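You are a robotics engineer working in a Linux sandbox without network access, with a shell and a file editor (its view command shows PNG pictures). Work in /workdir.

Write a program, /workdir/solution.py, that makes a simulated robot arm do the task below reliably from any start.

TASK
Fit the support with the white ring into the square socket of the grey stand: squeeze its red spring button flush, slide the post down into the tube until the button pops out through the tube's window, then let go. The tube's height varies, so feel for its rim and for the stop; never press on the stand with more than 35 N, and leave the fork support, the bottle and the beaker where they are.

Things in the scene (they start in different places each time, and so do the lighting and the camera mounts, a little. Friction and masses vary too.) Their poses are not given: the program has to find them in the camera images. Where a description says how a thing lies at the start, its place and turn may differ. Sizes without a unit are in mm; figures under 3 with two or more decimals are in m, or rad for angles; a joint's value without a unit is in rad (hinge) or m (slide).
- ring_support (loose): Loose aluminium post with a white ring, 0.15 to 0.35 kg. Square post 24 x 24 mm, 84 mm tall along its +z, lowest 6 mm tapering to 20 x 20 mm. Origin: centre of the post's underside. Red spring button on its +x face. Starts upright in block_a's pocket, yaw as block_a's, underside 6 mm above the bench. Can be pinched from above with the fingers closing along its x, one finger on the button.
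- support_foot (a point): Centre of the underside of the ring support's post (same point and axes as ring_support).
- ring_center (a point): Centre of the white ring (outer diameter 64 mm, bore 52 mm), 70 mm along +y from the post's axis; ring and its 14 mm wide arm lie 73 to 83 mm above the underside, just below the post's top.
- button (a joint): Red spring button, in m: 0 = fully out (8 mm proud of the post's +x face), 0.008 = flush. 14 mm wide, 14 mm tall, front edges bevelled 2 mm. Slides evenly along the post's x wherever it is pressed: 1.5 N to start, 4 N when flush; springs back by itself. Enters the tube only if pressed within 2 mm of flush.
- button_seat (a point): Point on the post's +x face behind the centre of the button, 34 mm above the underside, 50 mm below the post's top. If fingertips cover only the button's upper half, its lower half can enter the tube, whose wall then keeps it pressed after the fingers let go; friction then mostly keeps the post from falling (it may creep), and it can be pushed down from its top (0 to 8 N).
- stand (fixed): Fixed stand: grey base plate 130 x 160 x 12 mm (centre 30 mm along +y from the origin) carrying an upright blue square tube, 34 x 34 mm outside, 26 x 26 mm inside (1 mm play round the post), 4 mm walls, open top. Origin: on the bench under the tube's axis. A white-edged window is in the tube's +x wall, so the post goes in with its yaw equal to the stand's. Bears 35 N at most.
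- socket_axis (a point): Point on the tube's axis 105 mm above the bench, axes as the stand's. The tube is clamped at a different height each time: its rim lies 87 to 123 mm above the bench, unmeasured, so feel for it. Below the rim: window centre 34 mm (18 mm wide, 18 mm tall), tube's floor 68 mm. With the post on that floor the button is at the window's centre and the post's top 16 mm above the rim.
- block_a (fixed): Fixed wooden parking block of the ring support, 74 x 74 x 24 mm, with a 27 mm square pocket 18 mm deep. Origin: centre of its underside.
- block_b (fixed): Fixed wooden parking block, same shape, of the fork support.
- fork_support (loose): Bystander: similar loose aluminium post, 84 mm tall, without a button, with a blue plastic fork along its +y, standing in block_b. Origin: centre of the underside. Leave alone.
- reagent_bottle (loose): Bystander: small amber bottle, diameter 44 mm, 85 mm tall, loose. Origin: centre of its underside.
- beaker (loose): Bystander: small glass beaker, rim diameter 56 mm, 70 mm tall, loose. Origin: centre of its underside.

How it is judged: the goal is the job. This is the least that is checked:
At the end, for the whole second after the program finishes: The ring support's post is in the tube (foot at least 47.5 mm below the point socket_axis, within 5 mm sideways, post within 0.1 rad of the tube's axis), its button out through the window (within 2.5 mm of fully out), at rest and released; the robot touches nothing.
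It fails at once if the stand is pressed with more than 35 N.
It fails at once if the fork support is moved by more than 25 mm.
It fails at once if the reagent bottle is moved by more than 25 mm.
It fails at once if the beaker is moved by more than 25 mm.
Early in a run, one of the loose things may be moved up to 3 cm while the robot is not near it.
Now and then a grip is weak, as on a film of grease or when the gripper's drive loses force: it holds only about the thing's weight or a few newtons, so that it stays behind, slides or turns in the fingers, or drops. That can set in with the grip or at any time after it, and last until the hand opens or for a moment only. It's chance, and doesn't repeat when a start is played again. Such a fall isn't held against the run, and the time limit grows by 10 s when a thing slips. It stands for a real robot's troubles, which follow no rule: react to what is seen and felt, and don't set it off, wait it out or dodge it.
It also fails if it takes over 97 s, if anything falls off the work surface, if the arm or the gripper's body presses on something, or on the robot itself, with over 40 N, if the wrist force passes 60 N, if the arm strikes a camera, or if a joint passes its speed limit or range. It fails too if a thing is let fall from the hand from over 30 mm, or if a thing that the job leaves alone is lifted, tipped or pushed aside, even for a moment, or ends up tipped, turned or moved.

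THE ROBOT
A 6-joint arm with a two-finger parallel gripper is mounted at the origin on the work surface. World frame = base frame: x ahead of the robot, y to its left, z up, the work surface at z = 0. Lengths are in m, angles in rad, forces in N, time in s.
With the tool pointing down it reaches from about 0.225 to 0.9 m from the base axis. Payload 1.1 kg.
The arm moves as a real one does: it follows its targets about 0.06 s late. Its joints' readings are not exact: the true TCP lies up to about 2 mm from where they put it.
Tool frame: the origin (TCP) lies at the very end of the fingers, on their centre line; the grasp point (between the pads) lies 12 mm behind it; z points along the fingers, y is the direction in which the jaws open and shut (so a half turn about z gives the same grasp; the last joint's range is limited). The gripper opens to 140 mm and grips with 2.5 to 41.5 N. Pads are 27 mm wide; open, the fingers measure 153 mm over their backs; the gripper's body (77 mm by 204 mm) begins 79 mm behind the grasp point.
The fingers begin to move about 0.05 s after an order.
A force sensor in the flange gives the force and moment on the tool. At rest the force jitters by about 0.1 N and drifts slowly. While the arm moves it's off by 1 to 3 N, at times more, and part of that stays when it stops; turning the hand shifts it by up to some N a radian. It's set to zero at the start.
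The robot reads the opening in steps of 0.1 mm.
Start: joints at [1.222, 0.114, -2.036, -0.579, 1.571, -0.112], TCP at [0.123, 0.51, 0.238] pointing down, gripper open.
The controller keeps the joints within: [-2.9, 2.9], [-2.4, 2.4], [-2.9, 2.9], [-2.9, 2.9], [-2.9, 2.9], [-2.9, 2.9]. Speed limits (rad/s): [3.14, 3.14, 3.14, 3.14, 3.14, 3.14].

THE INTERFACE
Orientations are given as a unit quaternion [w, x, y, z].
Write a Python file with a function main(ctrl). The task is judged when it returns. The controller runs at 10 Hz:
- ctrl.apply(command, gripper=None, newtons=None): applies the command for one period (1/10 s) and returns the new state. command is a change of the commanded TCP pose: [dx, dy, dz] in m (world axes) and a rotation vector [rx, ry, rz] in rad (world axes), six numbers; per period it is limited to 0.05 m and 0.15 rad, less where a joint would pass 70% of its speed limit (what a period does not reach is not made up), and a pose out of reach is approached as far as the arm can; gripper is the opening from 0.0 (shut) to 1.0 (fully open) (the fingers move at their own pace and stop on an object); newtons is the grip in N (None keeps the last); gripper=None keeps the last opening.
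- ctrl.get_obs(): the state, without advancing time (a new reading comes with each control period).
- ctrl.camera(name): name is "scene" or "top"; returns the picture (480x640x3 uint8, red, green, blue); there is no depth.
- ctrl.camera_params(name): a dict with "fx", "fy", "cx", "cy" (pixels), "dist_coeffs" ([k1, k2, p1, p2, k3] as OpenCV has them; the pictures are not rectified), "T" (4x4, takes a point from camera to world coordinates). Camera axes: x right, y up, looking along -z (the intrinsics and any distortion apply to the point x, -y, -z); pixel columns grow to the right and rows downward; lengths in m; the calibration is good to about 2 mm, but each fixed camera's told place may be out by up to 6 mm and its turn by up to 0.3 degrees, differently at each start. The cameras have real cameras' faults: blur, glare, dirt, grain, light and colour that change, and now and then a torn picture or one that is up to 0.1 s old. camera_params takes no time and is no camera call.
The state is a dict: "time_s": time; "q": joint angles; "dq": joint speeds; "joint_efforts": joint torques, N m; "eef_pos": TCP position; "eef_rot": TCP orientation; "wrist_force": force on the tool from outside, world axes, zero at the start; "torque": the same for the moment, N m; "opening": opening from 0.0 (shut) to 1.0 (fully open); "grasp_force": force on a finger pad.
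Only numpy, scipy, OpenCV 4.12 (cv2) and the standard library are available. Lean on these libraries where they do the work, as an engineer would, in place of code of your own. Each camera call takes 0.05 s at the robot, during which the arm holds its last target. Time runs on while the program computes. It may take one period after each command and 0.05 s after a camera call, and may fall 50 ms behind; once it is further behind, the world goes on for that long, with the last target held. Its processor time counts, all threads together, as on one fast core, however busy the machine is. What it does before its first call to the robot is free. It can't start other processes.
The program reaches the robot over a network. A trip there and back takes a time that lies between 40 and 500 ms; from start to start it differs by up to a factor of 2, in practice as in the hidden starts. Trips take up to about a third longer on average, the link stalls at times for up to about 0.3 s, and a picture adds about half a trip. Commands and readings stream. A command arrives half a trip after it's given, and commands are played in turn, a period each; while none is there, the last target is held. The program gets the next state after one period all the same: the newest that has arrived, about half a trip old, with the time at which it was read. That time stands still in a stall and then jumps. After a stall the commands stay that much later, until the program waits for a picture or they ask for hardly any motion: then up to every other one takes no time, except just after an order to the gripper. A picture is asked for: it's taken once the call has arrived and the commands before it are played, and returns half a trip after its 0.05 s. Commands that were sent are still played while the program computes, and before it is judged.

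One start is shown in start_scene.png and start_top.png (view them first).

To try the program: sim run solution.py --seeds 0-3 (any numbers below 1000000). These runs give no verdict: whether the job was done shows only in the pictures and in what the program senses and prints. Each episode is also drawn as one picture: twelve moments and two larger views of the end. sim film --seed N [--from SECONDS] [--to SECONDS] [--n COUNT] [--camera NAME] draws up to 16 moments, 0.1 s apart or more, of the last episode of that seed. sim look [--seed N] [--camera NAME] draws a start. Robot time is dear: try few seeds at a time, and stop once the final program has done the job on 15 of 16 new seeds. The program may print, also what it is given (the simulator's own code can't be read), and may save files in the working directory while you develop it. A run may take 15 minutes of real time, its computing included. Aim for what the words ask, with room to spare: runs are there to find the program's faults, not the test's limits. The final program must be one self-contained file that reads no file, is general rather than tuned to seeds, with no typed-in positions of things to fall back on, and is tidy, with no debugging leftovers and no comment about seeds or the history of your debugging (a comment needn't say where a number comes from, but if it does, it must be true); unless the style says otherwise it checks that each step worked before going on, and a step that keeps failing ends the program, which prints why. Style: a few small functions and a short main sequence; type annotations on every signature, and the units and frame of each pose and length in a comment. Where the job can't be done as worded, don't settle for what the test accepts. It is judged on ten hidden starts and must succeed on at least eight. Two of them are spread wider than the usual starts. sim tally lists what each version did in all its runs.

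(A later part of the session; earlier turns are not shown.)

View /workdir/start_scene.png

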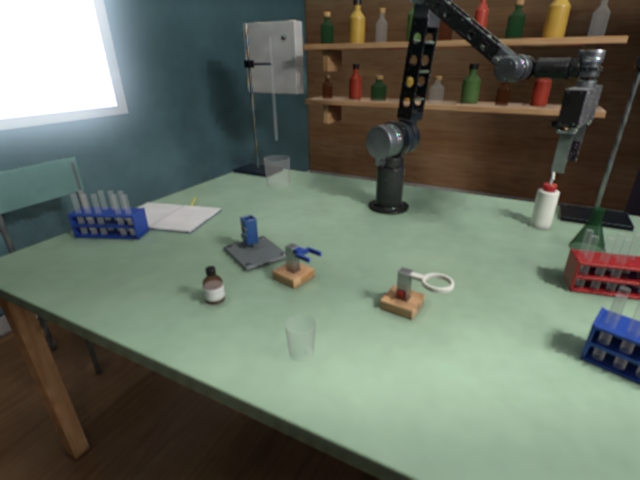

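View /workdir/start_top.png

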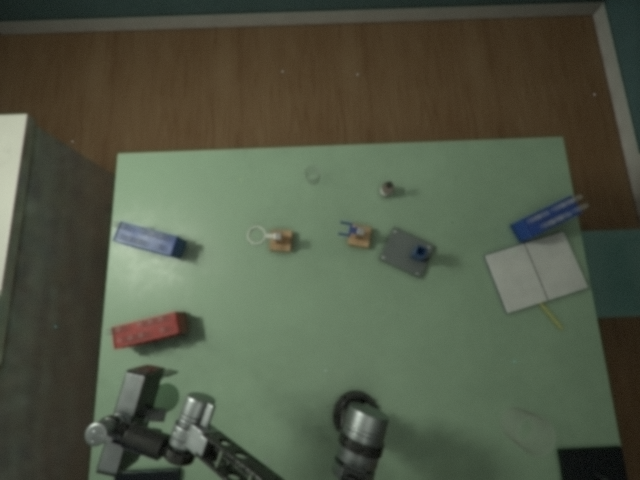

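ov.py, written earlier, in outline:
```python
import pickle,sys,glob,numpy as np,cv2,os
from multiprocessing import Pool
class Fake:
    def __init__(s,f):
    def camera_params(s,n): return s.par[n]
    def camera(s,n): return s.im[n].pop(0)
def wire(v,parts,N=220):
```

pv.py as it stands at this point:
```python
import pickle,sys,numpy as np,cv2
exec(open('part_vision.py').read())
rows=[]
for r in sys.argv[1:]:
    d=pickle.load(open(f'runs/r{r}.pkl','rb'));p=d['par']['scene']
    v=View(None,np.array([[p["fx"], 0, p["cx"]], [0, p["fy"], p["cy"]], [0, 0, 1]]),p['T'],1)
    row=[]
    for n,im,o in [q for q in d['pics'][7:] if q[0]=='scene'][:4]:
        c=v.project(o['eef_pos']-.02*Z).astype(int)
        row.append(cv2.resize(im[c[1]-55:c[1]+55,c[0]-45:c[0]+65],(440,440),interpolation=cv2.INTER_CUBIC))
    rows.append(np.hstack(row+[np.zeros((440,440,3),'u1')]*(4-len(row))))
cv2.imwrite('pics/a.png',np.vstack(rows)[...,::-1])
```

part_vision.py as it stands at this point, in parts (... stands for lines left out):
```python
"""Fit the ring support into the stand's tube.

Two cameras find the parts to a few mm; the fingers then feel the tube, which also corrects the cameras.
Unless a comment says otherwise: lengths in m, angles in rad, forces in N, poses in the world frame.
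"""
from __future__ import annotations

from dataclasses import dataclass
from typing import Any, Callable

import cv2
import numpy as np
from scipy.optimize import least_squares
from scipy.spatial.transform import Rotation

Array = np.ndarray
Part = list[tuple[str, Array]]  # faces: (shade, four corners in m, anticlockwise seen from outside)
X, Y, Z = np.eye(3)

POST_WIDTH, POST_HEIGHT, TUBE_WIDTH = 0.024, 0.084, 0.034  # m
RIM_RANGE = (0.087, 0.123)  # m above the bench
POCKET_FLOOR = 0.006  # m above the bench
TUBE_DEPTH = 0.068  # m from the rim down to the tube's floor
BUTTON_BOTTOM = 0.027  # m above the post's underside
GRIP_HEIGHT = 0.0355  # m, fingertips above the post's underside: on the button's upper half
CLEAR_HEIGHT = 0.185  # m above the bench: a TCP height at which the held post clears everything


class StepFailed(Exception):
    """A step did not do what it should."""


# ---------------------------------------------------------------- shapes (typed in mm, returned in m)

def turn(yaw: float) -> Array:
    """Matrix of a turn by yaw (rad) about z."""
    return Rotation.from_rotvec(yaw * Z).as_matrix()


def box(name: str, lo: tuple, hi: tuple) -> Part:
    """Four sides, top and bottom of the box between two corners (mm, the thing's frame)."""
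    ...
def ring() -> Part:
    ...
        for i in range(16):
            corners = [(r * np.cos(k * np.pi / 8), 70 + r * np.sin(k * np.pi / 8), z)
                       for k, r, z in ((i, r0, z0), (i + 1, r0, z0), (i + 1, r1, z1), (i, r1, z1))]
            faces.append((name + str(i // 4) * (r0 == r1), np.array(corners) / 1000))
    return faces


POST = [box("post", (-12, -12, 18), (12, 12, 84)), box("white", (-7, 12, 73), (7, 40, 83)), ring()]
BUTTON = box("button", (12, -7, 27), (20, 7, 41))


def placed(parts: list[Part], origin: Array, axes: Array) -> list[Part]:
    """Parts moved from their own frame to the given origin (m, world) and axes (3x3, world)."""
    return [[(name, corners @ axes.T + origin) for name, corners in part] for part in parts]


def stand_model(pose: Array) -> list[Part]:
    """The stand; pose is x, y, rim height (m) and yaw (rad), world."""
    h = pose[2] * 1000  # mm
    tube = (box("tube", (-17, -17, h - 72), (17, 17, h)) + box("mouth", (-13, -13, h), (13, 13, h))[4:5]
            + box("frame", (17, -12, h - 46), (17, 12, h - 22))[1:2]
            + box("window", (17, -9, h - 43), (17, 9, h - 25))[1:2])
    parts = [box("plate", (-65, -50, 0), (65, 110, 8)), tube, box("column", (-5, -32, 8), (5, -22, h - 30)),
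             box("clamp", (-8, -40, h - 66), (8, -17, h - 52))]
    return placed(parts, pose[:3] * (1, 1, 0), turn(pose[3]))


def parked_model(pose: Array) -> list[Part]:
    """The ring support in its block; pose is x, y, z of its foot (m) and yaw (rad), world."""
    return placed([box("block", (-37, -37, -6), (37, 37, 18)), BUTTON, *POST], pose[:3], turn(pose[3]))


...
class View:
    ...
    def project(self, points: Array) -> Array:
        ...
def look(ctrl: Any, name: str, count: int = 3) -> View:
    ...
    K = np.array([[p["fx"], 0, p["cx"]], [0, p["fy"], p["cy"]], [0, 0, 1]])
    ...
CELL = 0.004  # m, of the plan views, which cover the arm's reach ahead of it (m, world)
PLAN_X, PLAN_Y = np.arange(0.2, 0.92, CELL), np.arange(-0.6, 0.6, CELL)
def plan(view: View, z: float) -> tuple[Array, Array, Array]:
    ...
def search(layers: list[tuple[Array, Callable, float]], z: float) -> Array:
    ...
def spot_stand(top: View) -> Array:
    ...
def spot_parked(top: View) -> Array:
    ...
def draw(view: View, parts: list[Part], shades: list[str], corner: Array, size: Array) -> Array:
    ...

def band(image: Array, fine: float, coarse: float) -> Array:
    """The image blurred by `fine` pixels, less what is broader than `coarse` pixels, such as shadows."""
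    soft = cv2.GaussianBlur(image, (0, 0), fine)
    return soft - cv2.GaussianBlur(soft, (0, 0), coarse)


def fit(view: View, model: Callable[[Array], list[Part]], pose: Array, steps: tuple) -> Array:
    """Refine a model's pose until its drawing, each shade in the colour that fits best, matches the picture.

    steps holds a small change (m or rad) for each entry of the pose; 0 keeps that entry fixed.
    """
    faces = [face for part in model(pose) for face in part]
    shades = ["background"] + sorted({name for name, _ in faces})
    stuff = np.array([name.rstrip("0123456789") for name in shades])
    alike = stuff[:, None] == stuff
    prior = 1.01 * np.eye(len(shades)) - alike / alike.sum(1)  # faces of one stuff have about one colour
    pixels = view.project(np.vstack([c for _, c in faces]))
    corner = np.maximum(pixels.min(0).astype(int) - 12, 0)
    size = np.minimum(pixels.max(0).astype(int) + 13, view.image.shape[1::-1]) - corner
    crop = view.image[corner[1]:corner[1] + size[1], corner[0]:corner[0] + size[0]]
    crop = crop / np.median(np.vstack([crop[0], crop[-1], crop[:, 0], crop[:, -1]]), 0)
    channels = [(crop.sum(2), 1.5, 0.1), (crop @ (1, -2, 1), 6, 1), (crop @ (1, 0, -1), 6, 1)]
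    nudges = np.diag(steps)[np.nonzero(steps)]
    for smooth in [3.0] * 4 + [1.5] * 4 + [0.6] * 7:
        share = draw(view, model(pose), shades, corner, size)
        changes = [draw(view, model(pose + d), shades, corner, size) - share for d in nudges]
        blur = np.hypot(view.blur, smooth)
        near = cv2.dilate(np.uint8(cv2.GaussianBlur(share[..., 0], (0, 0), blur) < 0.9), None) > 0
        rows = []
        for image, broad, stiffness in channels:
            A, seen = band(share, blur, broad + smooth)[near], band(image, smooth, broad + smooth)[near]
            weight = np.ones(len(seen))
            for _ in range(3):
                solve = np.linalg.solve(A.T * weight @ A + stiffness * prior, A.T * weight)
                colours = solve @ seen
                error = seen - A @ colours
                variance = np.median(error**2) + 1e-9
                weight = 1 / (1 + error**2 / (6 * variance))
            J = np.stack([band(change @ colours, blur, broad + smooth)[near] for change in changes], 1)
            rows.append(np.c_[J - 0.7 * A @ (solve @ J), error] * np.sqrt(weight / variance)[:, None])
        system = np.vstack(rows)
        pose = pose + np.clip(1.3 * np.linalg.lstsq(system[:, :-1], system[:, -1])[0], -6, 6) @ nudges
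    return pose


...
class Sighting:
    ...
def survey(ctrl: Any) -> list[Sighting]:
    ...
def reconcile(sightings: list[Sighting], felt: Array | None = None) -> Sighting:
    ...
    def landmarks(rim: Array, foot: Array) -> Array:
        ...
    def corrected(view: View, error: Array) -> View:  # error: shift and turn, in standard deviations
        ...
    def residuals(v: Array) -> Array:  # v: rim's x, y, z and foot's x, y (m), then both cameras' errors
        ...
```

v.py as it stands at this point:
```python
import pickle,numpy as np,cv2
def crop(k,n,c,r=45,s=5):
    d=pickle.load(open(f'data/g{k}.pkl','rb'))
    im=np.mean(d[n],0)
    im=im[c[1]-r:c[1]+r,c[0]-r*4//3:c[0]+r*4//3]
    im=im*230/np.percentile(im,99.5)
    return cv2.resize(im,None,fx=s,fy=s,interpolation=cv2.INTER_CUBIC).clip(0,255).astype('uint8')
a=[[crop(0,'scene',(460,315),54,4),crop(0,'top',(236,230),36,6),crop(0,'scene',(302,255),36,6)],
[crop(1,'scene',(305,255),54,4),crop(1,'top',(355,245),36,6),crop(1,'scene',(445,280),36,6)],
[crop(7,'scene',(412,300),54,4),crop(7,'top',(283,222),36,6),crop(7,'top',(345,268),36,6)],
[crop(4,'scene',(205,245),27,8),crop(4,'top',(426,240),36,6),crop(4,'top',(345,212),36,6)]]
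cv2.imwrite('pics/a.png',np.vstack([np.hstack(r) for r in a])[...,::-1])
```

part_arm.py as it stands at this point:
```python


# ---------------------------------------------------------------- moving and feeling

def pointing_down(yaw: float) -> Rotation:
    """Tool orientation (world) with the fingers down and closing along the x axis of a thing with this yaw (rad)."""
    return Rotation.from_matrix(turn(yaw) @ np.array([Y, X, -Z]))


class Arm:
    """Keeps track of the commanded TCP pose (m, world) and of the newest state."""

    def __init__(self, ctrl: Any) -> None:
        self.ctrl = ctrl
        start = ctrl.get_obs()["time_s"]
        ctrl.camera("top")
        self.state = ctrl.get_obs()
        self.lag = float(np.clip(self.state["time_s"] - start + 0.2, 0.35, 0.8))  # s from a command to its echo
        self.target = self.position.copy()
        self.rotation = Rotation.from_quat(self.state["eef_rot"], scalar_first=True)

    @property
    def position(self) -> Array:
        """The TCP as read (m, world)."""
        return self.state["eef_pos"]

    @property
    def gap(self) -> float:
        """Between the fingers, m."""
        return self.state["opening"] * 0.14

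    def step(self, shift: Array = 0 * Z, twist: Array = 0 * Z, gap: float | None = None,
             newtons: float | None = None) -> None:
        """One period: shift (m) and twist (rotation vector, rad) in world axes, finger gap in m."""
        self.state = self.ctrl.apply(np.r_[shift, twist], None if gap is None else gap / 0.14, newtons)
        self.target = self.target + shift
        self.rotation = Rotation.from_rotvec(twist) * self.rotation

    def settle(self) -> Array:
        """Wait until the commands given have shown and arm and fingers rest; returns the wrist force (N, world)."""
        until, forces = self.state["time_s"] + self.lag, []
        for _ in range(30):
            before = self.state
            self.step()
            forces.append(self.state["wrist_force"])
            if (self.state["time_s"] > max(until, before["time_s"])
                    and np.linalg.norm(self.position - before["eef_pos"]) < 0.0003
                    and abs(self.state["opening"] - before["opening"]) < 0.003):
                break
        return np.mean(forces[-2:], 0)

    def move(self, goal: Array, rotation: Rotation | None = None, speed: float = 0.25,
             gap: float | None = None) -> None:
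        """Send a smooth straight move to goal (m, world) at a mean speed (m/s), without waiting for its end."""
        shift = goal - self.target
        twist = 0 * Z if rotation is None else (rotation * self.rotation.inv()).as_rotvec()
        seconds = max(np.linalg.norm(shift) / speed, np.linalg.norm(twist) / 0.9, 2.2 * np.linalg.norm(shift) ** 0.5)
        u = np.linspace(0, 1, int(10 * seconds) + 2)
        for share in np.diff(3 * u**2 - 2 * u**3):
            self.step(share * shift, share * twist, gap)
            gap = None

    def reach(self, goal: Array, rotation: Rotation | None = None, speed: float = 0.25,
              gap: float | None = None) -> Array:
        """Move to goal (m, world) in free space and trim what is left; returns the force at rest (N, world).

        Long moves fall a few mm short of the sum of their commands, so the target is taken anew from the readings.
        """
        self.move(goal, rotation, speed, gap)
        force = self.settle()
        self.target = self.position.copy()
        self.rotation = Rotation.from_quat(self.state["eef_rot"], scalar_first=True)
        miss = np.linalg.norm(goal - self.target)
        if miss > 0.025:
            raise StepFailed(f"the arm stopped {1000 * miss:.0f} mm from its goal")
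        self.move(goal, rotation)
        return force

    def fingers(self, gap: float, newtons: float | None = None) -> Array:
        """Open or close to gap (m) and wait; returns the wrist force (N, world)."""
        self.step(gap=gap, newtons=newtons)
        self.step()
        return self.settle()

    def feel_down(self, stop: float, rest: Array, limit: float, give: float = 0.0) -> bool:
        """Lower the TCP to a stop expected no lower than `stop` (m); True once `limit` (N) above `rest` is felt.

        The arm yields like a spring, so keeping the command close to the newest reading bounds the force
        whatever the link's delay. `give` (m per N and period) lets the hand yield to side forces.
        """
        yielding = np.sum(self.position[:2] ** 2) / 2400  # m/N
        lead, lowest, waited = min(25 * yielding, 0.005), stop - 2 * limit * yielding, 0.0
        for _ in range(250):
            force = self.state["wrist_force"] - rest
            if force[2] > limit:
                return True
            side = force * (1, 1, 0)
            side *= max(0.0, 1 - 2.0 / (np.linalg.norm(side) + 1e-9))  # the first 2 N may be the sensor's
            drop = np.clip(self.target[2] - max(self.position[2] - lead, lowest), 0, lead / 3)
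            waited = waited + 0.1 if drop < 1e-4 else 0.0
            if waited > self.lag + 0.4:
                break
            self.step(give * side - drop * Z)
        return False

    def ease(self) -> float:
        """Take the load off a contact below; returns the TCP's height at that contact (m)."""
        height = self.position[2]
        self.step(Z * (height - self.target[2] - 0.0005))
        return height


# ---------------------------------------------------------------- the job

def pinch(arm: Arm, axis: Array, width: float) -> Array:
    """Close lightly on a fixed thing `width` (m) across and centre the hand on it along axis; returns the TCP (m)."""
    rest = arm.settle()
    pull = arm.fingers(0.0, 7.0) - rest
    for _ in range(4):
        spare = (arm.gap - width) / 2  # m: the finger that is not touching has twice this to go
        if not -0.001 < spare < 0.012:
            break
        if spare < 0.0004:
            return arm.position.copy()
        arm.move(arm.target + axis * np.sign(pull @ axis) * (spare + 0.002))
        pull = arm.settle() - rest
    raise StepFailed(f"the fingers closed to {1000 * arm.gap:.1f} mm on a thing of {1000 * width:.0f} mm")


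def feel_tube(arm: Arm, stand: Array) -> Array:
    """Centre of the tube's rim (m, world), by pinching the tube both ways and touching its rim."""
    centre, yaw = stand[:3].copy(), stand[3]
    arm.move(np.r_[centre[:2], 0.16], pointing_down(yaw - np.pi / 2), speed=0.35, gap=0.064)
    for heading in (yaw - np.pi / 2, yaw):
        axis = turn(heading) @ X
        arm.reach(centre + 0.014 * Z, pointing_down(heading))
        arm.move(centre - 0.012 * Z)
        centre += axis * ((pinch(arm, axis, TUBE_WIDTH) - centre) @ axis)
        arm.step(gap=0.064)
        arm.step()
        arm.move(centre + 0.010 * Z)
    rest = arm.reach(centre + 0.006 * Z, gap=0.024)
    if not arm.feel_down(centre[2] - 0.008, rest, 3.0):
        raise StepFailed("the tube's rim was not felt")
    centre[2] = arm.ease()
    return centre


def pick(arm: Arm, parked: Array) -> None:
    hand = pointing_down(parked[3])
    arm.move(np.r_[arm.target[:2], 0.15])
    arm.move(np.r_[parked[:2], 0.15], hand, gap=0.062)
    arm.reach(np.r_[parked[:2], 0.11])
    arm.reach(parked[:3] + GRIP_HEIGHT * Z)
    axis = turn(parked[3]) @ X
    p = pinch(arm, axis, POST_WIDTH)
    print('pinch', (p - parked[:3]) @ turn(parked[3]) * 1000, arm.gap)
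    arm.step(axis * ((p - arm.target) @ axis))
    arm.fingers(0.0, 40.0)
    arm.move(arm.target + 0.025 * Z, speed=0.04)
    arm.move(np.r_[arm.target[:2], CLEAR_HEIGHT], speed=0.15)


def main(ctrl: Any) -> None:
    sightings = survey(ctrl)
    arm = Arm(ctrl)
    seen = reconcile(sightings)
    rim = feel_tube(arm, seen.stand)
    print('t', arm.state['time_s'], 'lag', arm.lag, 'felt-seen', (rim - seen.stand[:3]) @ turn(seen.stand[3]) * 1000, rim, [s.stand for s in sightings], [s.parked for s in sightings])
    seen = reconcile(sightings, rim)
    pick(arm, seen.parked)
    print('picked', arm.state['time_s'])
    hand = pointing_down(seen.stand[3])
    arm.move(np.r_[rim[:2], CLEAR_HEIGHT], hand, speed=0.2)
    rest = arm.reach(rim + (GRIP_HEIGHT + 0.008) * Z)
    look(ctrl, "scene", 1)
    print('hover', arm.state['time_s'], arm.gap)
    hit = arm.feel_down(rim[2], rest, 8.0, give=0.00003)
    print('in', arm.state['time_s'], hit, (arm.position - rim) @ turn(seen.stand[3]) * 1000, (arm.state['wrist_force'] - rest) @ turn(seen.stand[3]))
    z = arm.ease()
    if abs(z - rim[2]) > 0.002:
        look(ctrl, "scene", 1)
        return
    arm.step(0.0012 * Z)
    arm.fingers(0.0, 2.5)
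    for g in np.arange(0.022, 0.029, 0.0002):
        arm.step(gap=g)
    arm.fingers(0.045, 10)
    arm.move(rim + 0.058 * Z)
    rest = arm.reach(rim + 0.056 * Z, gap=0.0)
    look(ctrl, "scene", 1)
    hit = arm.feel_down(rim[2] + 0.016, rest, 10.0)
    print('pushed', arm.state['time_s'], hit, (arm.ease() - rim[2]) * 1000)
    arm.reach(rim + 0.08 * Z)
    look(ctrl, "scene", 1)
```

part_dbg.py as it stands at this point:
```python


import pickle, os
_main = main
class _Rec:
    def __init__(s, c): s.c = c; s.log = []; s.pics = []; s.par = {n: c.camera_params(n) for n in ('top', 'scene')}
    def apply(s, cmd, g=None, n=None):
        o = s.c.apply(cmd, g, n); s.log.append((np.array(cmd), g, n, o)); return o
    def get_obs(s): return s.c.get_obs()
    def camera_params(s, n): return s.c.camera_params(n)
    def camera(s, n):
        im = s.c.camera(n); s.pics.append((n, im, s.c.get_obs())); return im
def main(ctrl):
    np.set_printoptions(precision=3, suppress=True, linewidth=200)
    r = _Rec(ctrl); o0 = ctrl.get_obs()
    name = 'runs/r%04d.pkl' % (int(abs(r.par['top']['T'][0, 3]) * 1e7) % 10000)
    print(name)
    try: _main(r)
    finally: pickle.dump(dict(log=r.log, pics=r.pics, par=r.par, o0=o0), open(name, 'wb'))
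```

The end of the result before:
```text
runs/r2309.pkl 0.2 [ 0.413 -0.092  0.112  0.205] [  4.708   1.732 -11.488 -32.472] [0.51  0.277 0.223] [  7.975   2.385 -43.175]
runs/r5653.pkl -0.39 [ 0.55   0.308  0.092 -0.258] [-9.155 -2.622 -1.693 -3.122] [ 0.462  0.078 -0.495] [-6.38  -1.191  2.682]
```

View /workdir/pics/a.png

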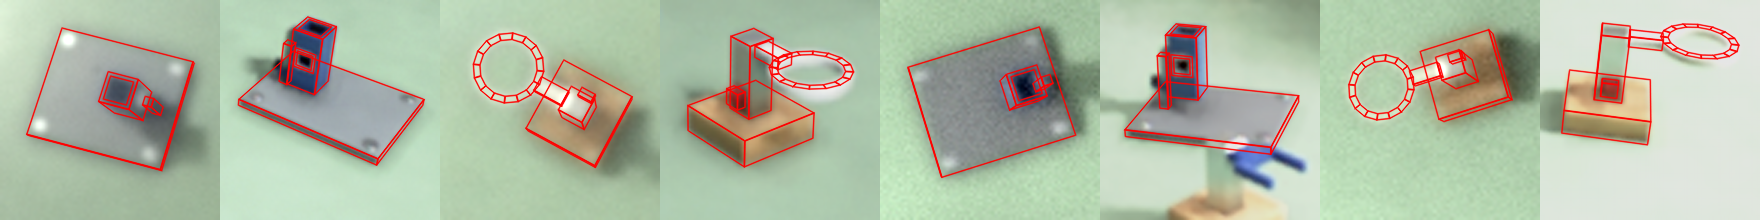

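```bash
cd /workdir; python3 - <<'E'
s=open('part_vision.py').read()
s=s.replace('box("column", (-5, -32, 8), (5, -22, h - 30))','box("column", (-5, -30, 8), (5, -20, 80))')
s=s.replace('''CLEAR_HEIGHT = 0.185  # m above the bench: a TCP height at which the held post clears everything
''','''CARRY_HEIGHT = 0.095  # m, TCP above the rim: clears everything even if the post slides to the fingertips
''')
s=s.replace('''POST = [box("post", (-12, -12, 18), (12, 12, 84)), box("white", (-7, 12, 73), (7, 40, 83)), ring()]
BUTTON = box("button", (12, -7, 27), (20, 7, 41))
''','''ARM_AND_RING = [box("white", (-7, 12, 73), (7, 40, 83)), ring()]
WHITE_LINE = np.array([(0.029 * np.cos(a), 0.07 + 0.029 * np.sin(a), 0.078) for a in np.arange(24) * np.pi / 12]
                      + [(0, y, 0.078) for y in (0.022, 0.029, 0.036)])  # m, support's frame: middle of ring and arm
''')
s=s.replace('''    return placed([box("block", (-37, -37, -6), (37, 37, 18)), BUTTON, *POST], pose[:3], turn(pose[3]))
''','''    parts = [box("block", (-37, -37, -6), (37, 37, 18)), box("button", (12, -7, 27), (20, 7, 41)),
             box("post", (-12, -12, 18), (12, 12, 84)), *ARM_AND_RING]
    return placed(parts, pose[:3], turn(pose[3]))


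def in_hand(slip: Array) -> tuple[Array, Array]:
    """The support's foot (m) and axes in the hand's frame: origin at the TCP, axes as an unslipped support's.

    slip is how far it has moved sideways and slid down (m) and turned about the pads' centre (rad).
    """
    axes = Rotation.from_rotvec(slip[2] * X).as_matrix()
    return 0.012 * Z + axes @ (0, slip[0], -0.012 - GRIP_HEIGHT - slip[1]), axes


def held_model(slip: Array) -> list[Part]:
    """The support between the fingers, in the hand's frame (see in_hand)."""
    support = placed([box("post", (-12, -12, 2), (12, 12, 84)), *ARM_AND_RING], *in_hand(slip))
    return [box("finger", (-19, -13, 0), (-12, 13, 88)), box("finger", (12, -13, 0), (19, 13, 88)), *support]
''')
s+='''

def whiteness(view: View, points: Array) -> Array:
    """How well rows of points (m, world) lie on a thin white line in the picture, from -1 to 1."""
    ridge = np.clip(band(np.log(view.image[..., 0] + view.image[..., 2] + 10), 0.8, 3.0) / 0.04, -1, 1)
    return cv2.remap(ridge, view.project(points).astype(np.float32), None, cv2.INTER_LINEAR).mean(1)


def find_slip(view: View, tcp: Array, axes: Array) -> Array:
    """How the support has slipped (see in_hand) in a hand at tcp (m, world) with these axes (world)."""
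    slips = np.mgrid[-0.004:0.005:0.002, -0.01:0.045:0.002, -0.8:0.81:0.04].reshape(3, -1).T
    lines = np.array([WHITE_LINE @ tilt.T + foot for foot, tilt in map(in_hand, slips)])
    score = whiteness(view, lines @ axes.T + tcp)
    small = np.all(abs(slips) < (0.0025, 0.0025, 0.05), 1)
    print('slip', score[small].max(), score.max(), slips[score.argmax()])
    if score[small].max() > score.max() - 0.15:
        return np.zeros(3)
    return fit(view, lambda slip: placed(held_model(slip), tcp, axes), slips[score.argmax()], (0.001, 0.001, 0.015))
'''
open('part_vision.py','w').write(s)
E
cat > hv.py <<'E'
from ov import *
import time
def hand(o): return o['eef_pos'],Rotation.from_quat(o['eef_rot'],scalar_first=True).as_matrix()@np.array([Y,X,-Z])
def job(f):
    d=pickle.load(open(f,'rb'))
    c=Fake(f);S=survey(c)
    q=[p for p in d['pics'][7:] if p[0]=='scene'][0]
    tcp,A=hand(q[2])
    rim=tcp-(GRIP_HEIGHT+.008)*Z
    seen=reconcile(S,rim);v=seen.view;v.image=q[1].astype('f4')
    out=[]
    for true in([0,0,0],[0,.012,0],[0,0,-.2],[0,.02,.15]):
        foot,R=in_hand(np.array(true)); A2=A@R.T; t2=tcp-GRIP_HEIGHT*A[:,2]-A2@foot
        t=time.time();s=find_slip(v,t2,A2);t=time.time()-t
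        if not any(true): s=fit(v,lambda s:placed(held_model(s),t2,A2),s,(.001,.001,.015))
        print(f,true,s*1000,round(t,2),flush=True);out.append(wire(v,placed(held_model(s),t2,A2)))
    return np.hstack(out)
if __name__=='__main__':
    r=[job(f'runs/r{k}.pkl') for k in '7371 3341 2309 6439 0847 2396 8659'.split()];r+=[r[0]*0]
    cv2.imwrite('pics/a.png',np.hstack([np.vstack(r[::2]),np.vstack(r[1::2])])[...,::-1])
E
OPENBLAS_NUM_THREADS=1 python3 hv.py
```

View /workdir/pics/a.png

```text
slip 0.87165284 0.98596686 [ 0.004 -0.008 -0.04 ]
runs/r7371.pkl [0, 0, 0] [3.529 0.44  7.673] 0.25
slip 0.774401 0.98496485 [0.004 0.006 0.   ]
runs/r7371.pkl [0, 0.012, 0] [ 3.562 12.468  7.849] 1.55
slip 0.59048504 0.98596686 [ 0.004 -0.008 -0.24 ]
runs/r7371.pkl [0, 0, -0.2] [   3.839    0.562 -189.729] 1.58
slip 0.783856 0.98800725 [0.004 0.016 0.16 ]
runs/r7371.pkl [0, 0.02, 0.15] [  3.654  20.493 159.141] 1.61
slip 0.7771932 0.8539998 [ 0.004 -0.008 -0.04 ]
runs/r3341.pkl [0, 0, 0] [ 7.117 -3.543 -7.692] 0.25
slip 0.61413085 0.8465394 [ 0.004  0.004 -0.04 ]
runs/r3341.pkl [0, 0.012, 0] [ 7.597  9.011 -0.499] 1.3
slip 0.10622428 0.8539998 [ 0.004 -0.008 -0.24 ]
runs/r3341.pkl [0, 0, -0.2] [   7.245   -4.212 -214.096] 1.36
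slip 0.64683366 0.8466421 [0.004 0.01  0.08 ]
runs/r3341.pkl [0, 0.02, 0.15] [  8.643  20.408 186.088] 1.4
slip 0.89545935 0.9986198 [-0.004  0.     0.2  ]
runs/r2309.pkl [0, 0, 0] [2.205 1.875 8.339] 0.25
slip 0.90722555 0.98901486 [-0.004  0.012  0.2  ]
runs/r2309.pkl [0, 0.012, 0] [0. 0. 0.] 0.25
slip 0.9873414 0.9986198 [-0.004  0.     0.   ]
runs/r2309.pkl [0, 0, -0.2] [0. 0. 0.] 0.26
slip 0.96040046 0.984991 [-0.004  0.024  0.4  ]
runs/r2309.pkl [0, 0.02, 0.15] [0. 0. 0.] 0.26
slip 0.9959584 0.9959584 [ 0.002 -0.002  0.   ]
runs/r6439.pkl [0, 0, 0] [-0.591  1.13   6.028] 0.25
slip 0.3397287 0.9959584 [0.002 0.01  0.   ]
runs/r6439.pkl [0, 0.012, 0] [-0.623 13.213  7.502] 1.84
slip 0.0009523851 0.9959584 [ 0.002 -0.002 -0.2  ]
runs/r6439.pkl [0, 0, -0.2] [  -0.345    1.266 -191.828] 1.83
slip 0.5255952 0.9965648 [0.002 0.018 0.16 ]
runs/r6439.pkl [0, 0.02, 0.15] [ -0.691  20.815 152.295] 2.08
slip 0.97772443 0.9972665 [ 0.    -0.006  0.   ]
runs/r0847.pkl [0, 0, 0] [ 0.92   1.394 16.29 ] 0.26
slip 0.9529559 0.9972665 [0.    0.006 0.   ]
runs/r0847.pkl [0, 0.012, 0] [0. 0. 0.] 0.26
slip 0.6585712 0.9972665 [ 0.    -0.006 -0.2  ]
runs/r0847.pkl [0, 0, -0.2] [   1.181    1.674 -177.196] 1.72
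slip 0.7355712 0.99620616 [0.002 0.014 0.16 ]
runs/r0847.pkl [0, 0.02, 0.15] [  0.643  21.263 165.266] 1.87
slip 0.9180846 0.96331316 [ 0.004 -0.01  -0.08 ]
runs/r2396.pkl [0, 0, 0] [ 4.437 -0.689  1.148] 0.26
slip 0.5291124 0.95790875 [ 0.004  0.002 -0.08 ]
runs/r2396.pkl [0, 0.012, 0] [  4.362   9.118 -17.304] 1.21
slip 0.3287073 0.96331316 [ 0.004 -0.01  -0.28 ]
runs/r2396.pkl [0, 0, -0.2] [   5.127   -3.341 -217.948] 1.18
slip 0.86659735 0.95948243 [0.004 0.014 0.12 ]
runs/r2396.pkl [0, 0.02, 0.15] [0. 0. 0.] 0.26
slip 0.99172986 0.99549395 [0.004 0.002 0.04 ]
runs/r8659.pkl [0, 0, 0] [0.098 1.808 2.092] 0.26
slip -0.03948677 0.9944259 [ 0.002  0.008 -0.04 ]
runs/r8659.pkl [0, 0.012, 0] [ 0.089 13.461 -1.773] 1.74
slip 0.16124572 0.99549395 [ 0.004  0.002 -0.16 ]
runs/r8659.pkl [0, 0, -0.2] [   0.001    1.594 -199.926] 1.69
slip 0.313633 0.9972082 [0.002 0.02  0.16 ]
runs/r8659.pkl [0, 0.02, 0.15] [  0.163  21.524 149.466] 1.68
```

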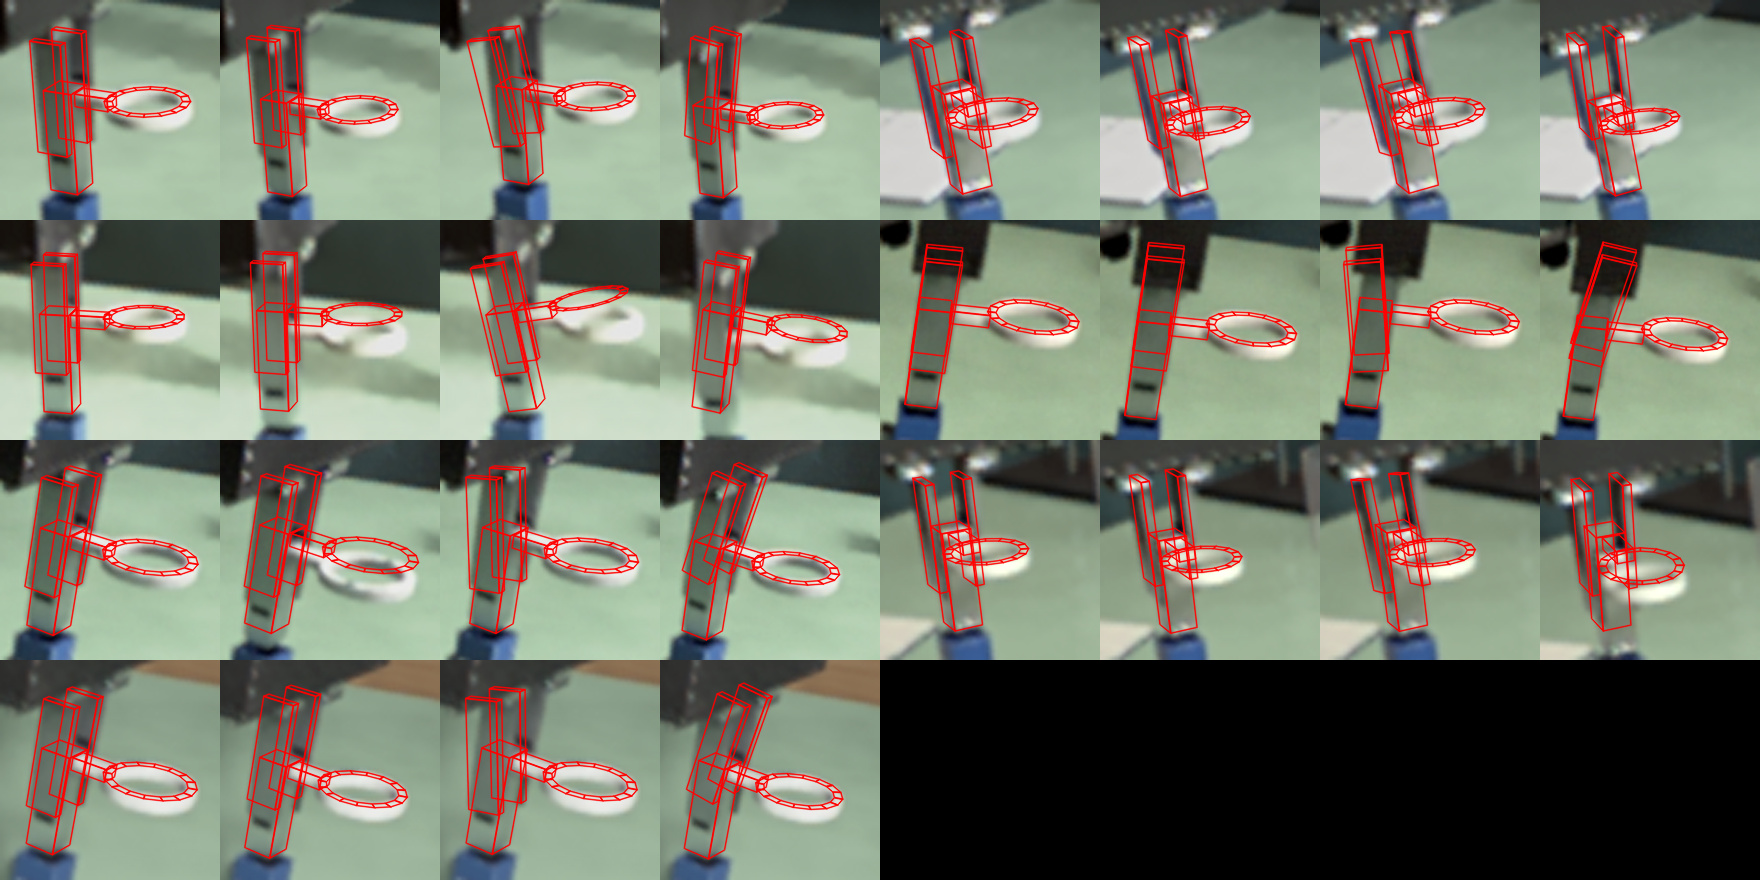

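```bash
cd /workdir; python3 - <<'E'
s=open('part_vision.py').read()
a=s.index("def whiteness(")
s=s[:a]+'''def whiteness(view: View, points: Array) -> Array:
    """How well each row of points (m, world) lies on a thin white line in the picture, from -1 to 1."""
    ridge = np.tanh(band(np.log(view.image[..., 0] + view.image[..., 2] + 10), 0.8, 3.0) / 0.12)
    return cv2.remap(ridge, view.project(points).astype(np.float32), None, cv2.INTER_LINEAR).mean(1)


def find_slip(view: View, tcp: Array, axes: Array) -> Array:
    """How the support has slipped (see in_hand) in a hand at tcp (m, world) with these axes (world).

    What is too small to tell from the camera's error counts as no slip.
    """
    slips = np.mgrid[-0.006:0.045:0.002, -0.8:0.81:0.04].reshape(2, -1).T
    lines = np.array([WHITE_LINE @ tilt.T + foot for foot, tilt in map(in_hand, slips)])
    start = slips[np.argmax(whiteness(view, lines @ axes.T + tcp) - abs(slips) @ (2.0, 0.2))]
    slip = fit(view, lambda s: placed(held_model(s), tcp, axes), start, (0.001, 0.015), [1.5] * 4 + [0.6] * 4)
    print('slip', start * 1000, slip * 1000)
    return slip * np.any(abs(slip) > (0.005, 0.06))
'''
s=s.replace("pose: Array, steps: tuple) -> Array:","pose: Array, steps: tuple,\n        smoothing: Sequence[float] = (3.0,) * 4 + (1.5,) * 4 + (0.6,) * 7) -> Array:")
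s=s.replace("for smooth in [3.0] * 4 + [1.5] * 4 + [0.6] * 7:","for smooth in smoothing:").replace("Any, Callable","Any, Callable, Sequence")
s=s.replace("0 keeps that entry fixed.\n","0 keeps that entry fixed.\n    smoothing holds the extra blur (pixels) of each round.\n")
s=s.replace("has moved sideways and slid down (m)","has slid down (m)").replace("slip[2] * X","slip[1] * X").replace("axes @ (0, slip[0], -0.012 - GRIP_HEIGHT - slip[1]), axes","axes @ Z * (-0.012 - GRIP_HEIGHT - slip[0]), axes")
open('part_vision.py','w').write(s)
h=open('hv.py').read()
h=h.replace("[0,0,0],[0,.012,0],[0,0,-.2],[0,.02,.15]","[0,0],[.012,0],[0,-.2],[.02,.15]").replace("        if not any(true)","        #").replace("print(f,true,s*1000,round(t,2),flush=True);","")
open('hv.py','w').write(h)

s=open('part_arm.py').read()
a=s.index("def pointing_down");b=s.index("class Arm")
s=s[:a]+'''TOOL_TO_HAND = np.array([Y, X, -Z])  # the hand's frame has x across the jaws and z up along the fingers


def upright(yaw: float, tilt: float = 0.0) -> Rotation:
    """Tool orientation (world) that stands a support upright at this yaw, if turned by tilt in the fingers (rad)."""
    return Rotation.from_matrix(turn(yaw) @ Rotation.from_rotvec(-tilt * X).as_matrix() @ TOOL_TO_HAND)


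'''+s[b:]
s=s.replace('''    @property
    def gap(''','''    @property
    def axes(self) -> Array:
        """The hand's axes as read (3x3, world)."""
        return Rotation.from_quat(self.state["eef_rot"], scalar_first=True).as_matrix() @ TOOL_TO_HAND

    @property
    def gap(''')
a=s.index("    def feel_down(")
s=s[:a]+'''    def feel_down(self, stop: float, rest: Array, limit: float, most: float = 23.0, give: float = 0.0) -> bool:
        """Lower the TCP to a stop expected no lower than `stop` (m); True once `limit` (N) above `rest` is felt.

        The arm yields like a spring, so keeping the command close to the newest reading bounds the force to
        about `most` (N) whatever the link's delay. `give` (m per N and period) lets the hand yield sideways.
        """
        stiffness = np.clip(17500 - 18000 * np.linalg.norm(self.position[:2]), 4500, 11000)  # N/m, falls with reach
        lead, lowest, idle = most / stiffness - 0.0006, stop - 1.5 * limit / stiffness, 0.0
        touched = False
        for _ in range(250):
            force = self.state["wrist_force"] - rest
            touched = force[2] > limit
            if touched or idle > self.lag + 0.5:
                break
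            side = force * (1, 1, 0)
            side *= max(0.0, 1 - 2.0 / (np.linalg.norm(side) + 1e-9))  # the first 2 N may be the sensor's
            drop = np.clip(self.target[2] - max(self.position[2] - lead, lowest), 0, lead / 3)
            idle = idle + 0.1 if drop < 5e-5 else 0.0
            self.step(give * side - drop * Z)
        self.move(np.r_[self.target[:2], self.position[2] + 0.0005])  # takes the load off
        return touched


# ---------------------------------------------------------------- the job

def pinch(arm: Arm, width: float) -> Array:
    """Close lightly on a thing `width` (m) across that cannot move away; returns the TCP centred on it (m, world)."""
    rest, across = arm.settle(), arm.axes @ X
    pull = arm.fingers(0.0, 7.0) - rest
    for _ in range(4):
        spare = (arm.gap - width) / 2  # m, how far the hand is off centre
        if not -0.001 < spare < 0.016:
            break
        if spare < 0.0005:
            return arm.position.copy()
        arm.move(arm.target + across * np.sign(pull @ across) * (spare + 0.0015))
        pull = arm.settle() - rest
    raise StepFailed(f"the fingers closed to {1000 * arm.gap:.1f} mm on a thing of {1000 * width:.0f} mm")


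def pinch_tube(arm: Arm, tips: Array, yaw: float) -> Array:
    """Pinch the tube with the fingertips at tips (m, world); returns the step from there to its middle (m, world)."""
    above, across = np.r_[tips[:2], arm.target[2]], turn(yaw) @ X
    arm.reach(above, upright(yaw), gap=0.064)
    arm.move(tips)
    miss = (pinch(arm, TUBE_WIDTH) - tips) @ across * across
    arm.step(gap=0.064)
    arm.move(above + miss)
    return miss


def feel_tube(arm: Arm, stand: Array) -> Array:
    """Centre of the tube's rim (m, world), by pinching the tube both ways and touching its rim."""
    rim, yaw = stand[:3].copy(), stand[3]
    arm.move(np.r_[rim[:2], 0.16], upright(yaw), speed=0.35, gap=0.064)
    arm.move(rim + 0.010 * Z)
    rim += pinch_tube(arm, rim - 0.012 * Z, yaw)
    rest = arm.reach(rim + 0.004 * Z, gap=0.024)
    if not arm.feel_down(rim[2] - 0.008, rest, 3.0, most=17.0):
        raise StepFailed("the tube's rim was not felt")
    rim[2] = arm.position[2]
    arm.move(rim + 0.010 * Z)
    beside_column = turn(yaw) @ (0.021, 0, -0.005)  # m: the clamp's column stands just behind the tube's -y wall
    return rim + pinch_tube(arm, rim + beside_column, yaw - np.pi / 2)


def holding(arm: Arm) -> bool:
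    """Whether the post is between the fingers."""
    return arm.gap > POST_WIDTH - 0.003


def see_slip(arm: Arm, scene: View) -> Array:
    """The support's slip in the fingers (see in_hand), from a new picture of the corrected scene camera."""
    view = replace(scene, image=look(arm.ctrl, "scene", 1).image)
    arm.step()
    return find_slip(view, arm.position, arm.axes)


def grip(arm: Arm, foot: Array, yaw: float) -> None:
    """From above, squeeze the button of the support that stands upright with its foot at foot (m, world)."""
    arm.reach(np.r_[foot[:2], arm.target[2]], upright(yaw), gap=0.060)
    arm.move(foot + GRIP_HEIGHT * Z)
    across = turn(yaw) @ X
    arm.step((pinch(arm, POST_WIDTH) - arm.target) @ across * across)
    arm.fingers(0.0, 40.0)


def pick(arm: Arm, seen: Sighting) -> None:
    """Grip the parked support, and try the grip with a short lift that leaves its foot in the pocket."""
    foot, yaw = seen.parked[:3], seen.parked[3]
    for _ in range(3):
        arm.move(np.r_[arm.target[:2], max(arm.target[2], 0.145)])
        arm.move(np.r_[foot[:2], 0.145], upright(yaw), gap=0.060)
        arm.move(np.r_[foot[:2], 0.105])
        grip(arm, foot, yaw)
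        arm.move(arm.target + 0.013 * Z, speed=0.03)
        arm.settle()
        slip = see_slip(arm, seen.view)
        if holding(arm) and not slip.any():
            return
        arm.move(arm.target - np.clip(0.010 - slip[0], 0, 0.010) * Z)
        arm.fingers(0.060)
    raise StepFailed("the support keeps slipping in the fingers")


def enter_tube(arm: Arm, seen: Sighting) -> bool:
    """Carry the support to the tube and lower it as far as it goes; True if the button went in as well."""
    rim, yaw = seen.stand[:3], seen.stand[3]
    arm.move(arm.target + 0.015 * Z, speed=0.04)
    arm.move(np.r_[arm.target[:2], rim[2] + CARRY_HEIGHT], speed=0.2)
    arm.reach(rim + CARRY_HEIGHT * Z, upright(yaw), speed=0.25)
    slip = see_slip(arm, seen.view)
    for aside in (0.0, 0.0035, -0.0035, 0.007, -0.007):  # m along the stand's y, in case the foot lands on the rim
        if not holding(arm):
            raise Dropped
        hand = upright(yaw, slip[1])
        to_foot = hand.as_matrix() @ TOOL_TO_HAND @ in_hand(slip)[0]  # m, world, from the TCP
        rest = arm.reach(rim + turn(yaw) @ (0, aside, 0.005 + 0.003 * slip.any()) - to_foot, hand)
        arm.feel_down(rim[2], rest, 8.0, give=0.00003)
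        print('in', arm.state['time_s'], (arm.position - rim) @ turn(yaw) * 1000)
        if arm.position[2] < rim[2] + 0.002:
            return True
        slip = see_slip(arm, seen.view)
        if (arm.position + arm.axes @ in_hand(slip)[0])[2] < rim[2] - 0.014:
            return False
        arm.move(arm.target + 0.008 * Z)
    raise StepFailed("the post does not enter the tube")


def let_slide(arm: Arm) -> None:
    """Ease the grip bit by bit, so that the pads brake the post as it sinks in the tube; then open."""
    arm.fingers(0.0, 2.5)
    for gap in arm.gap + np.arange(0, 0.0026, 0.0002):
        arm.step(gap=gap)
    arm.fingers(0.050, 7.0)


def press_home(arm: Arm, rim: Array, yaw: float) -> bool:
    """Push the post's top down with shut fingers; True if it stops where the tube's floor must stop it."""
    seated = rim + (POST_HEIGHT - TUBE_DEPTH) * Z  # the top of a seated post
    arm.move(seated + 0.004 * Z, upright(yaw))
    rest = arm.reach(seated + 0.004 * Z, gap=0.0)
    if holding(arm):  # the post still stands high, between the fingers
        print('still high')
        arm.fingers(0.050)
        arm.move(rim + (POST_HEIGHT - BUTTON_BOTTOM + 0.004) * Z)
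        rest = arm.reach(arm.target, gap=0.0)
    stopped = arm.feel_down(seated[2], rest, 10.0)
    print('pushed', arm.state['time_s'], stopped, (arm.position - seated) * 1000)
    return stopped and abs(arm.position[2] - seated[2]) < 0.0015


def seat(arm: Arm, stand: Array, button_in: bool) -> None:
    """Take the post from standing in the tube's mouth to its stop, gripping anew if the button rests on the rim."""
    rim, yaw = stand[:3], stand[3]
    for _ in range(3):
        let_slide(arm)
        if button_in and press_home(arm, rim, yaw):
            return
        arm.move(arm.target + 0.003 * Z, gap=0.060)
        grip(arm, rim - BUTTON_BOTTOM * Z, yaw)
        rest = arm.reach(arm.target + 0.001 * Z)
        arm.feel_down(rim[2], rest, 8.0, give=0.00003)
        print('again', arm.state['time_s'], (arm.position - rim) @ turn(yaw) * 1000)
        button_in = True
    raise StepFailed("the post does not reach the tube's floor")


def main(ctrl: Any) -> None:
    try:
        sightings = survey(ctrl)
        arm = Arm(ctrl)
        rim = feel_tube(arm, reconcile(sightings).stand)
        print('t', arm.state['time_s'], 'lag', arm.lag, 'felt-seen', (rim - reconcile(sightings).stand[:3]) * 1000, rim)
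        seen = reconcile(sightings, rim)
        seen.stand[:3] = rim
        pick(arm, seen)
        seat(arm, seen.stand, enter_tube(arm, seen))
        arm.reach(rim + 0.08 * Z)
        print("The ring support is seated in the stand.")
    except StepFailed as failure:
        print(f"Stopped: {failure}.")
'''
open('part_arm.py','w').write(s)
s=open('part_vision.py').read()
s=s.replace("import dataclass","import dataclass, replace").replace('''should."""
''','''should."""


class Dropped(StepFailed):
    """The support has left the fingers."""
''',1)
open('part_vision.py','w').write(s)
s=open('part_dbg.py').read()
s=s.replace("    try: _main(r)\n","    try: _main(r); r.camera('scene'); r.camera('top')\n")
open('part_dbg.py','w').write(s)
E
OPENBLAS_NUM_THREADS=1 python3 hv.py | paste - - - -
```

```text
slip [ -6. -40.] [ -2.212 -31.328]	slip [  4. -40.] [  9.786 -31.465]	slip [  -6. -240.] [  -2.086 -229.145]	slip [10. 80.] [ 17.529 115.817]
slip [ -6. -40.] [ -4.702 -58.015]	slip [  6. -40.] [ 10.025 -27.157]	slip [  -6. -240.] [  -4.483 -252.593]	slip [12. 80.] [ 19.617 140.753]
slip [  4. 240.] [ -2.121 107.553]	slip [ 16. 240.] [ 9.282 99.438]	slip [ 4. 40.] [  -2.837 -105.191]	slip [ -2. -40.] [15.345 77.331]
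slip [-4.  0.] [ 1.851 16.629]	slip [8. 0.] [13.543 13.036]	slip [  -4. -200.] [   1.379 -189.233]	slip [ 14. 120.] [ 21.194 158.87 ]
slip [-6.  0.] [-1.153 -5.814]	slip [6. 0.] [10.671 -9.72 ]	slip [  -6. -200.] [  -0.691 -202.964]	slip [ 16. 160.] [ 20.268 151.349]
slip [ -4. -40.] [ -2.102 -26.081]	slip [  4. -80.] [ 11.068 -14.896]	slip [  -4. -240.] [  -3.215 -237.748]	slip [10. 40.] [ 17.489 119.345]
slip [ -4. -40.] [ 1.39  -3.281]	slip [  8. -40.] [13.156 -6.171]	slip [  -4. -240.] [   1.325 -203.462]	slip [14. 80.] [ 21.    142.203]
```

```bash
cd /workdir; python3 - <<'E'
s=open('part_vision.py').read()
s=s.replace('''    ridge = np.tanh(band(np.log(view.image[..., 0] + view.image[..., 2] + 10), 0.8, 3.0) / 0.12)
''','''    r, g, b = cv2.split(np.log(view.image + 5))
    brighter, less_green = band(r + b, 0.8, 3.0) / 0.2, band(r + b - 2 * g, 0.8, 3.0) / 0.06
    ridge = np.tanh(np.minimum(brighter, less_green))
''').replace("0.078) for","0.080) for")
s=s.replace("print('slip', start * 1000, slip * 1000)","print('slip', start * 1000, slip * 1000, whiteness(view, lines @ axes.T + tcp).max().round(2))")
open('part_vision.py','w').write(s)
E
OPENBLAS_NUM_THREADS=1 python3 hv.py | paste - - - -
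```

```text
slip [ -4. -40.] [ -2.006 -28.511] 0.57	slip [  4. -80.] [  9.745 -32.184] 0.56	slip [  -4. -240.] [  -1.918 -226.845] 0.57	slip [14. 80.] [ 18.165 123.669] 0.53
slip [ -4. -40.] [ -3.565 -44.986] 0.23	slip [   0. -160.] [  9.332 -35.719] 0.26	slip [  -4. -240.] [  -4.545 -253.21 ] 0.23	slip [  6. -40.] [ 18.468 128.697] 0.23
slip [ -4. -40.] [ -0.56  -23.759] 0.6	slip [  8. -40.] [ 10.538 -33.893] 0.59	slip [  -4. -240.] [   0.576 -207.394] 0.6	slip [14. 80.] [ 19.717 131.224] 0.58
slip [0. 0.] [ 1.764 15.457] 0.74	slip [12.  0.] [13.514 11.972] 0.74	slip [   0. -200.] [   1.542 -187.179] 0.74	slip [ 20. 160.] [ 21.352 160.666] 0.75
slip [-2.  0.] [0.74  7.232] 0.77	slip [10.  0.] [12.867  9.821] 0.77	slip [  -2. -200.] [   0.686 -192.087] 0.77	slip [ 16. 120.] [ 20.676 157.198] 0.76
slip [ -6. -80.] [ -2.107 -26.573] 0.35	slip [   0. -160.] [  8.98  -34.347] 0.35	slip [  -6. -280.] [  -3.075 -236.194] 0.35	slip [  6. -40.] [ 18.061 125.426] 0.34
slip [ -2. -40.] [ 1.359 -3.586] 0.74	slip [  8. -80.] [13.064 -7.271] 0.74	slip [  -2. -240.] [   1.227 -204.53 ] 0.74	slip [16. 80.] [ 20.866 140.511] 0.72
```

```bash
cd /workdir; sed -i 's/abs(slip) > (0.005, 0.06)/abs(slip) > (0.006, 0.08)/' part_vision.py; cat part_vision.py part_arm.py part_dbg.py > dev.py; sim run dev.py --seeds 13-22 | cut -c1-200 | grep -v drawn; sim tally | tail -2
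```

```text
seed 13: ran (56.22 s, 2.51 s of it while the program computed)
  peaks (forces smoothed over 0.04 s; joint_speed as a share of its limit): {'wrist_N': 16.37, 'joint_speed': 0.54}
  printed:
    runs/r5653.pkl
    t 21.3667 lag 0.7833000000000003 felt-seen [ 0.993 -2.444  0.374] [0.545 0.304 0.091]
    slip [0. 0.] [1.276 7.221] 0.72
    slip [0. 0.] [ 1.098 -3.398] 0.73
    in 45.6 [0.299 0.567 0.006]
    pushed 52.0 True [1.741 0.264 0.224]
    The ring support is seated in the stand.
seed 14: ran (54.64 s, 2.57 s of it while the program computed)
  peaks (forces smoothed over 0.04 s; joint_speed as a share of its limit): {'wrist_N': 20.62, 'joint_speed': 0.46}
  printed:
    runs/r4328.pkl
    t 21.2083 lag 0.8 felt-seen [ 1.449 -5.043  0.514] [0.637 0.042 0.12 ]
    slip [-2.  0.] [ -1.143 -14.067] 0.61
    slip [ -2. -40.] [ -0.273 -25.283] 0.76
    in 43.9417 [-0.012 -0.111 -0.025]
    pushed 50.3667 True [1.396 0.105 0.107]
    The ring support is seated in the stand.
seed 15: ran (54.72 s, 2.41 s of it while the program computed)
  peaks (forces smoothed over 0.04 s; joint_speed as a share of its limit): {'wrist_N': 19.25, 'joint_speed': 0.44}
  printed:
    runs/r6967.pkl
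    t 21.3833 lag 0.7 felt-seen [ 0.637 -4.395  1.495] [ 0.571 -0.247  0.116]
    slip [0. 0.] [-0.018 -4.666] 0.82
    slip [8. 0.] [ 1.747 -1.455] 0.37
    in 44.7167 [ 0.223 -0.464 -0.047]
    pushed 50.8417 True [ 1.54  -0.607  0.176]
    The ring support is seated in the stand.
seed 16: ran (59.38 s, 2.77 s of it while the program computed)
  peaks (forces smoothed over 0.04 s; joint_speed as a share of its limit): {'wrist_N': 14.62, 'joint_speed': 0.54}
  printed:
    runs/r1878.pkl
    t 19.575 lag 0.6917000000000006 felt-seen [ 1.175 -1.757  0.817] [0.6   0.35  0.108]
    slip [  0. -40.] [ -0.894 -24.877] 0.55
    slip [ -2. -40.] [  0.795 -10.302] 0.52
    in 41.8417 [0.414 0.404 0.011]
    still high
    pushed 55.35 True [0.801 1.184 0.118]
    The ring support is seated in the stand.
seed 17: ran (59.32 s, 2.44 s of it while the program computed)
  peaks (forces smoothed over 0.04 s; joint_speed as a share of its limit): {'wrist_N': 20.05, 'joint_speed': 0.45}
  printed:
    runs/r2901.pkl
    t 22.0583 lag 0.7583999999999997 felt-seen [-0.556 -4.585  0.366] [ 0.546 -0.206  0.118]
    slip [-4.  0.] [ -1.401 -13.656] 0.54
    slip [0. 0.] [ -0.856 -17.487] 0.2
    in 48.8833 [ 0.317  0.636 -0.009]
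    pushed 55.025 True [ 0.127 -0.169 -0.027]
    The ring support is seated in the stand.
seed 18: ran (55.89 s, 2.35 s of it while the program computed)
  peaks (forces smoothed over 0.04 s; joint_speed as a share of its limit): {'wrist_N': 24.74, 'joint_speed': 0.53}
  printed:
    runs/r9327.pkl
    t 21.0667 lag 0.6416999999999999 felt-seen [-3.18  -7.056  1.306] [ 0.433 -0.294  0.107]
    slip [ -4. -40.] [ -1.748 -22.013] 0.73
    slip [ 0. 40.] [ -1.96  -37.576] 0.12
    in 46.1917 [ 0.142 -0.109 -0.007]
    pushed 52.1 True [ 0.003 -0.057 -0.039]
    The ring support is seated in the stand.
seed 19: ran (55.63 s, 2.63 s of it while the program computed)
  peaks (forces smoothed over 0.04 s; joint_speed as a share of its limit): {'wrist_N': 19.66, 'joint_speed': 0.42}
  printed:
    runs/r8508.pkl
    t 21.275 lag 0.7832999999999994 felt-seen [-1.418 -5.978 -0.024] [0.655 0.004 0.106]
    slip [-4.  0.] [-0.875 -3.539] 0.67
    slip [ -4. -40.] [ 1.02  -7.618] 0.5
    in 45.1333 [0.549 0.054 0.06 ]
    pushed 51.425 True [ 1.455 -0.14   0.098]
    The ring support is seated in the stand.
seed 20: ran (52.19 s, 2.43 s of it while the program computed)
  peaks (forces smoothed over 0.04 s; joint_speed as a share of its limit): {'wrist_N': 29.12, 'joint_speed': 0.54}
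  printed:
    runs/r6520.pkl
    t 18.6667 lag 0.5499999999999996 felt-seen [0.106 3.309 1.185] [ 0.439 -0.169  0.09 ]
    slip [ -4. -40.] [-5.209 -9.504] 0.21
    slip [ -4. -40.] [ -0.587 -13.2  ] 0.58
    in 43.0583 [ 0.357 -0.189 -0.016]
    pushed 48.6583 True [-0.158 -0.101 -0.072]
    The ring support is seated in the stand.
seed 21: ran (56.66 s, 2.41 s of it while the program computed)
  peaks (forces smoothed over 0.04 s; joint_speed as a share of its limit): {'wrist_N': 18.15, 'joint_speed': 0.52}
  printed:
    runs/r1176.pkl
    t 20.65 lag 0.7167000000000001 felt-seen [-1.294 -3.243  0.348] [0.479 0.267 0.094]
    slip [ -4. -40.] [-0.166 -6.988] 0.4
    slip [-2.  0.] [ 0.467 -0.153] 0.57
    in 46.4 [ 0.174  0.247 -0.023]
    pushed 52.7167 True [1.46  0.629 0.222]
    The ring support is seated in the stand.
seed 22: ran (37.8 s, 2.28 s of it while the program computed)
  peaks (forces smoothed over 0.04 s; joint_speed as a share of its limit): {'wrist_N': 18.78, 'joint_speed': 0.48}
  printed:
    runs/r7802.pkl
    t 20.2583 lag 0.7833000000000003 felt-seen [ 4.272 -2.096  0.694] [0.516 0.265 0.107]
    slip [ -4. -40.] [ -2.337 -51.461] 0.62
    slip [2. 0.] [  2.64  162.177] 0.01
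    Stopped: .
10 run
version 5, dev.py: 10 runs, on seeds 13-22; peak wrist force 29 N, highest fall 8 mm, largest shift of a thing to be left alone 0 mm
The program as it stands hasn't run.
```

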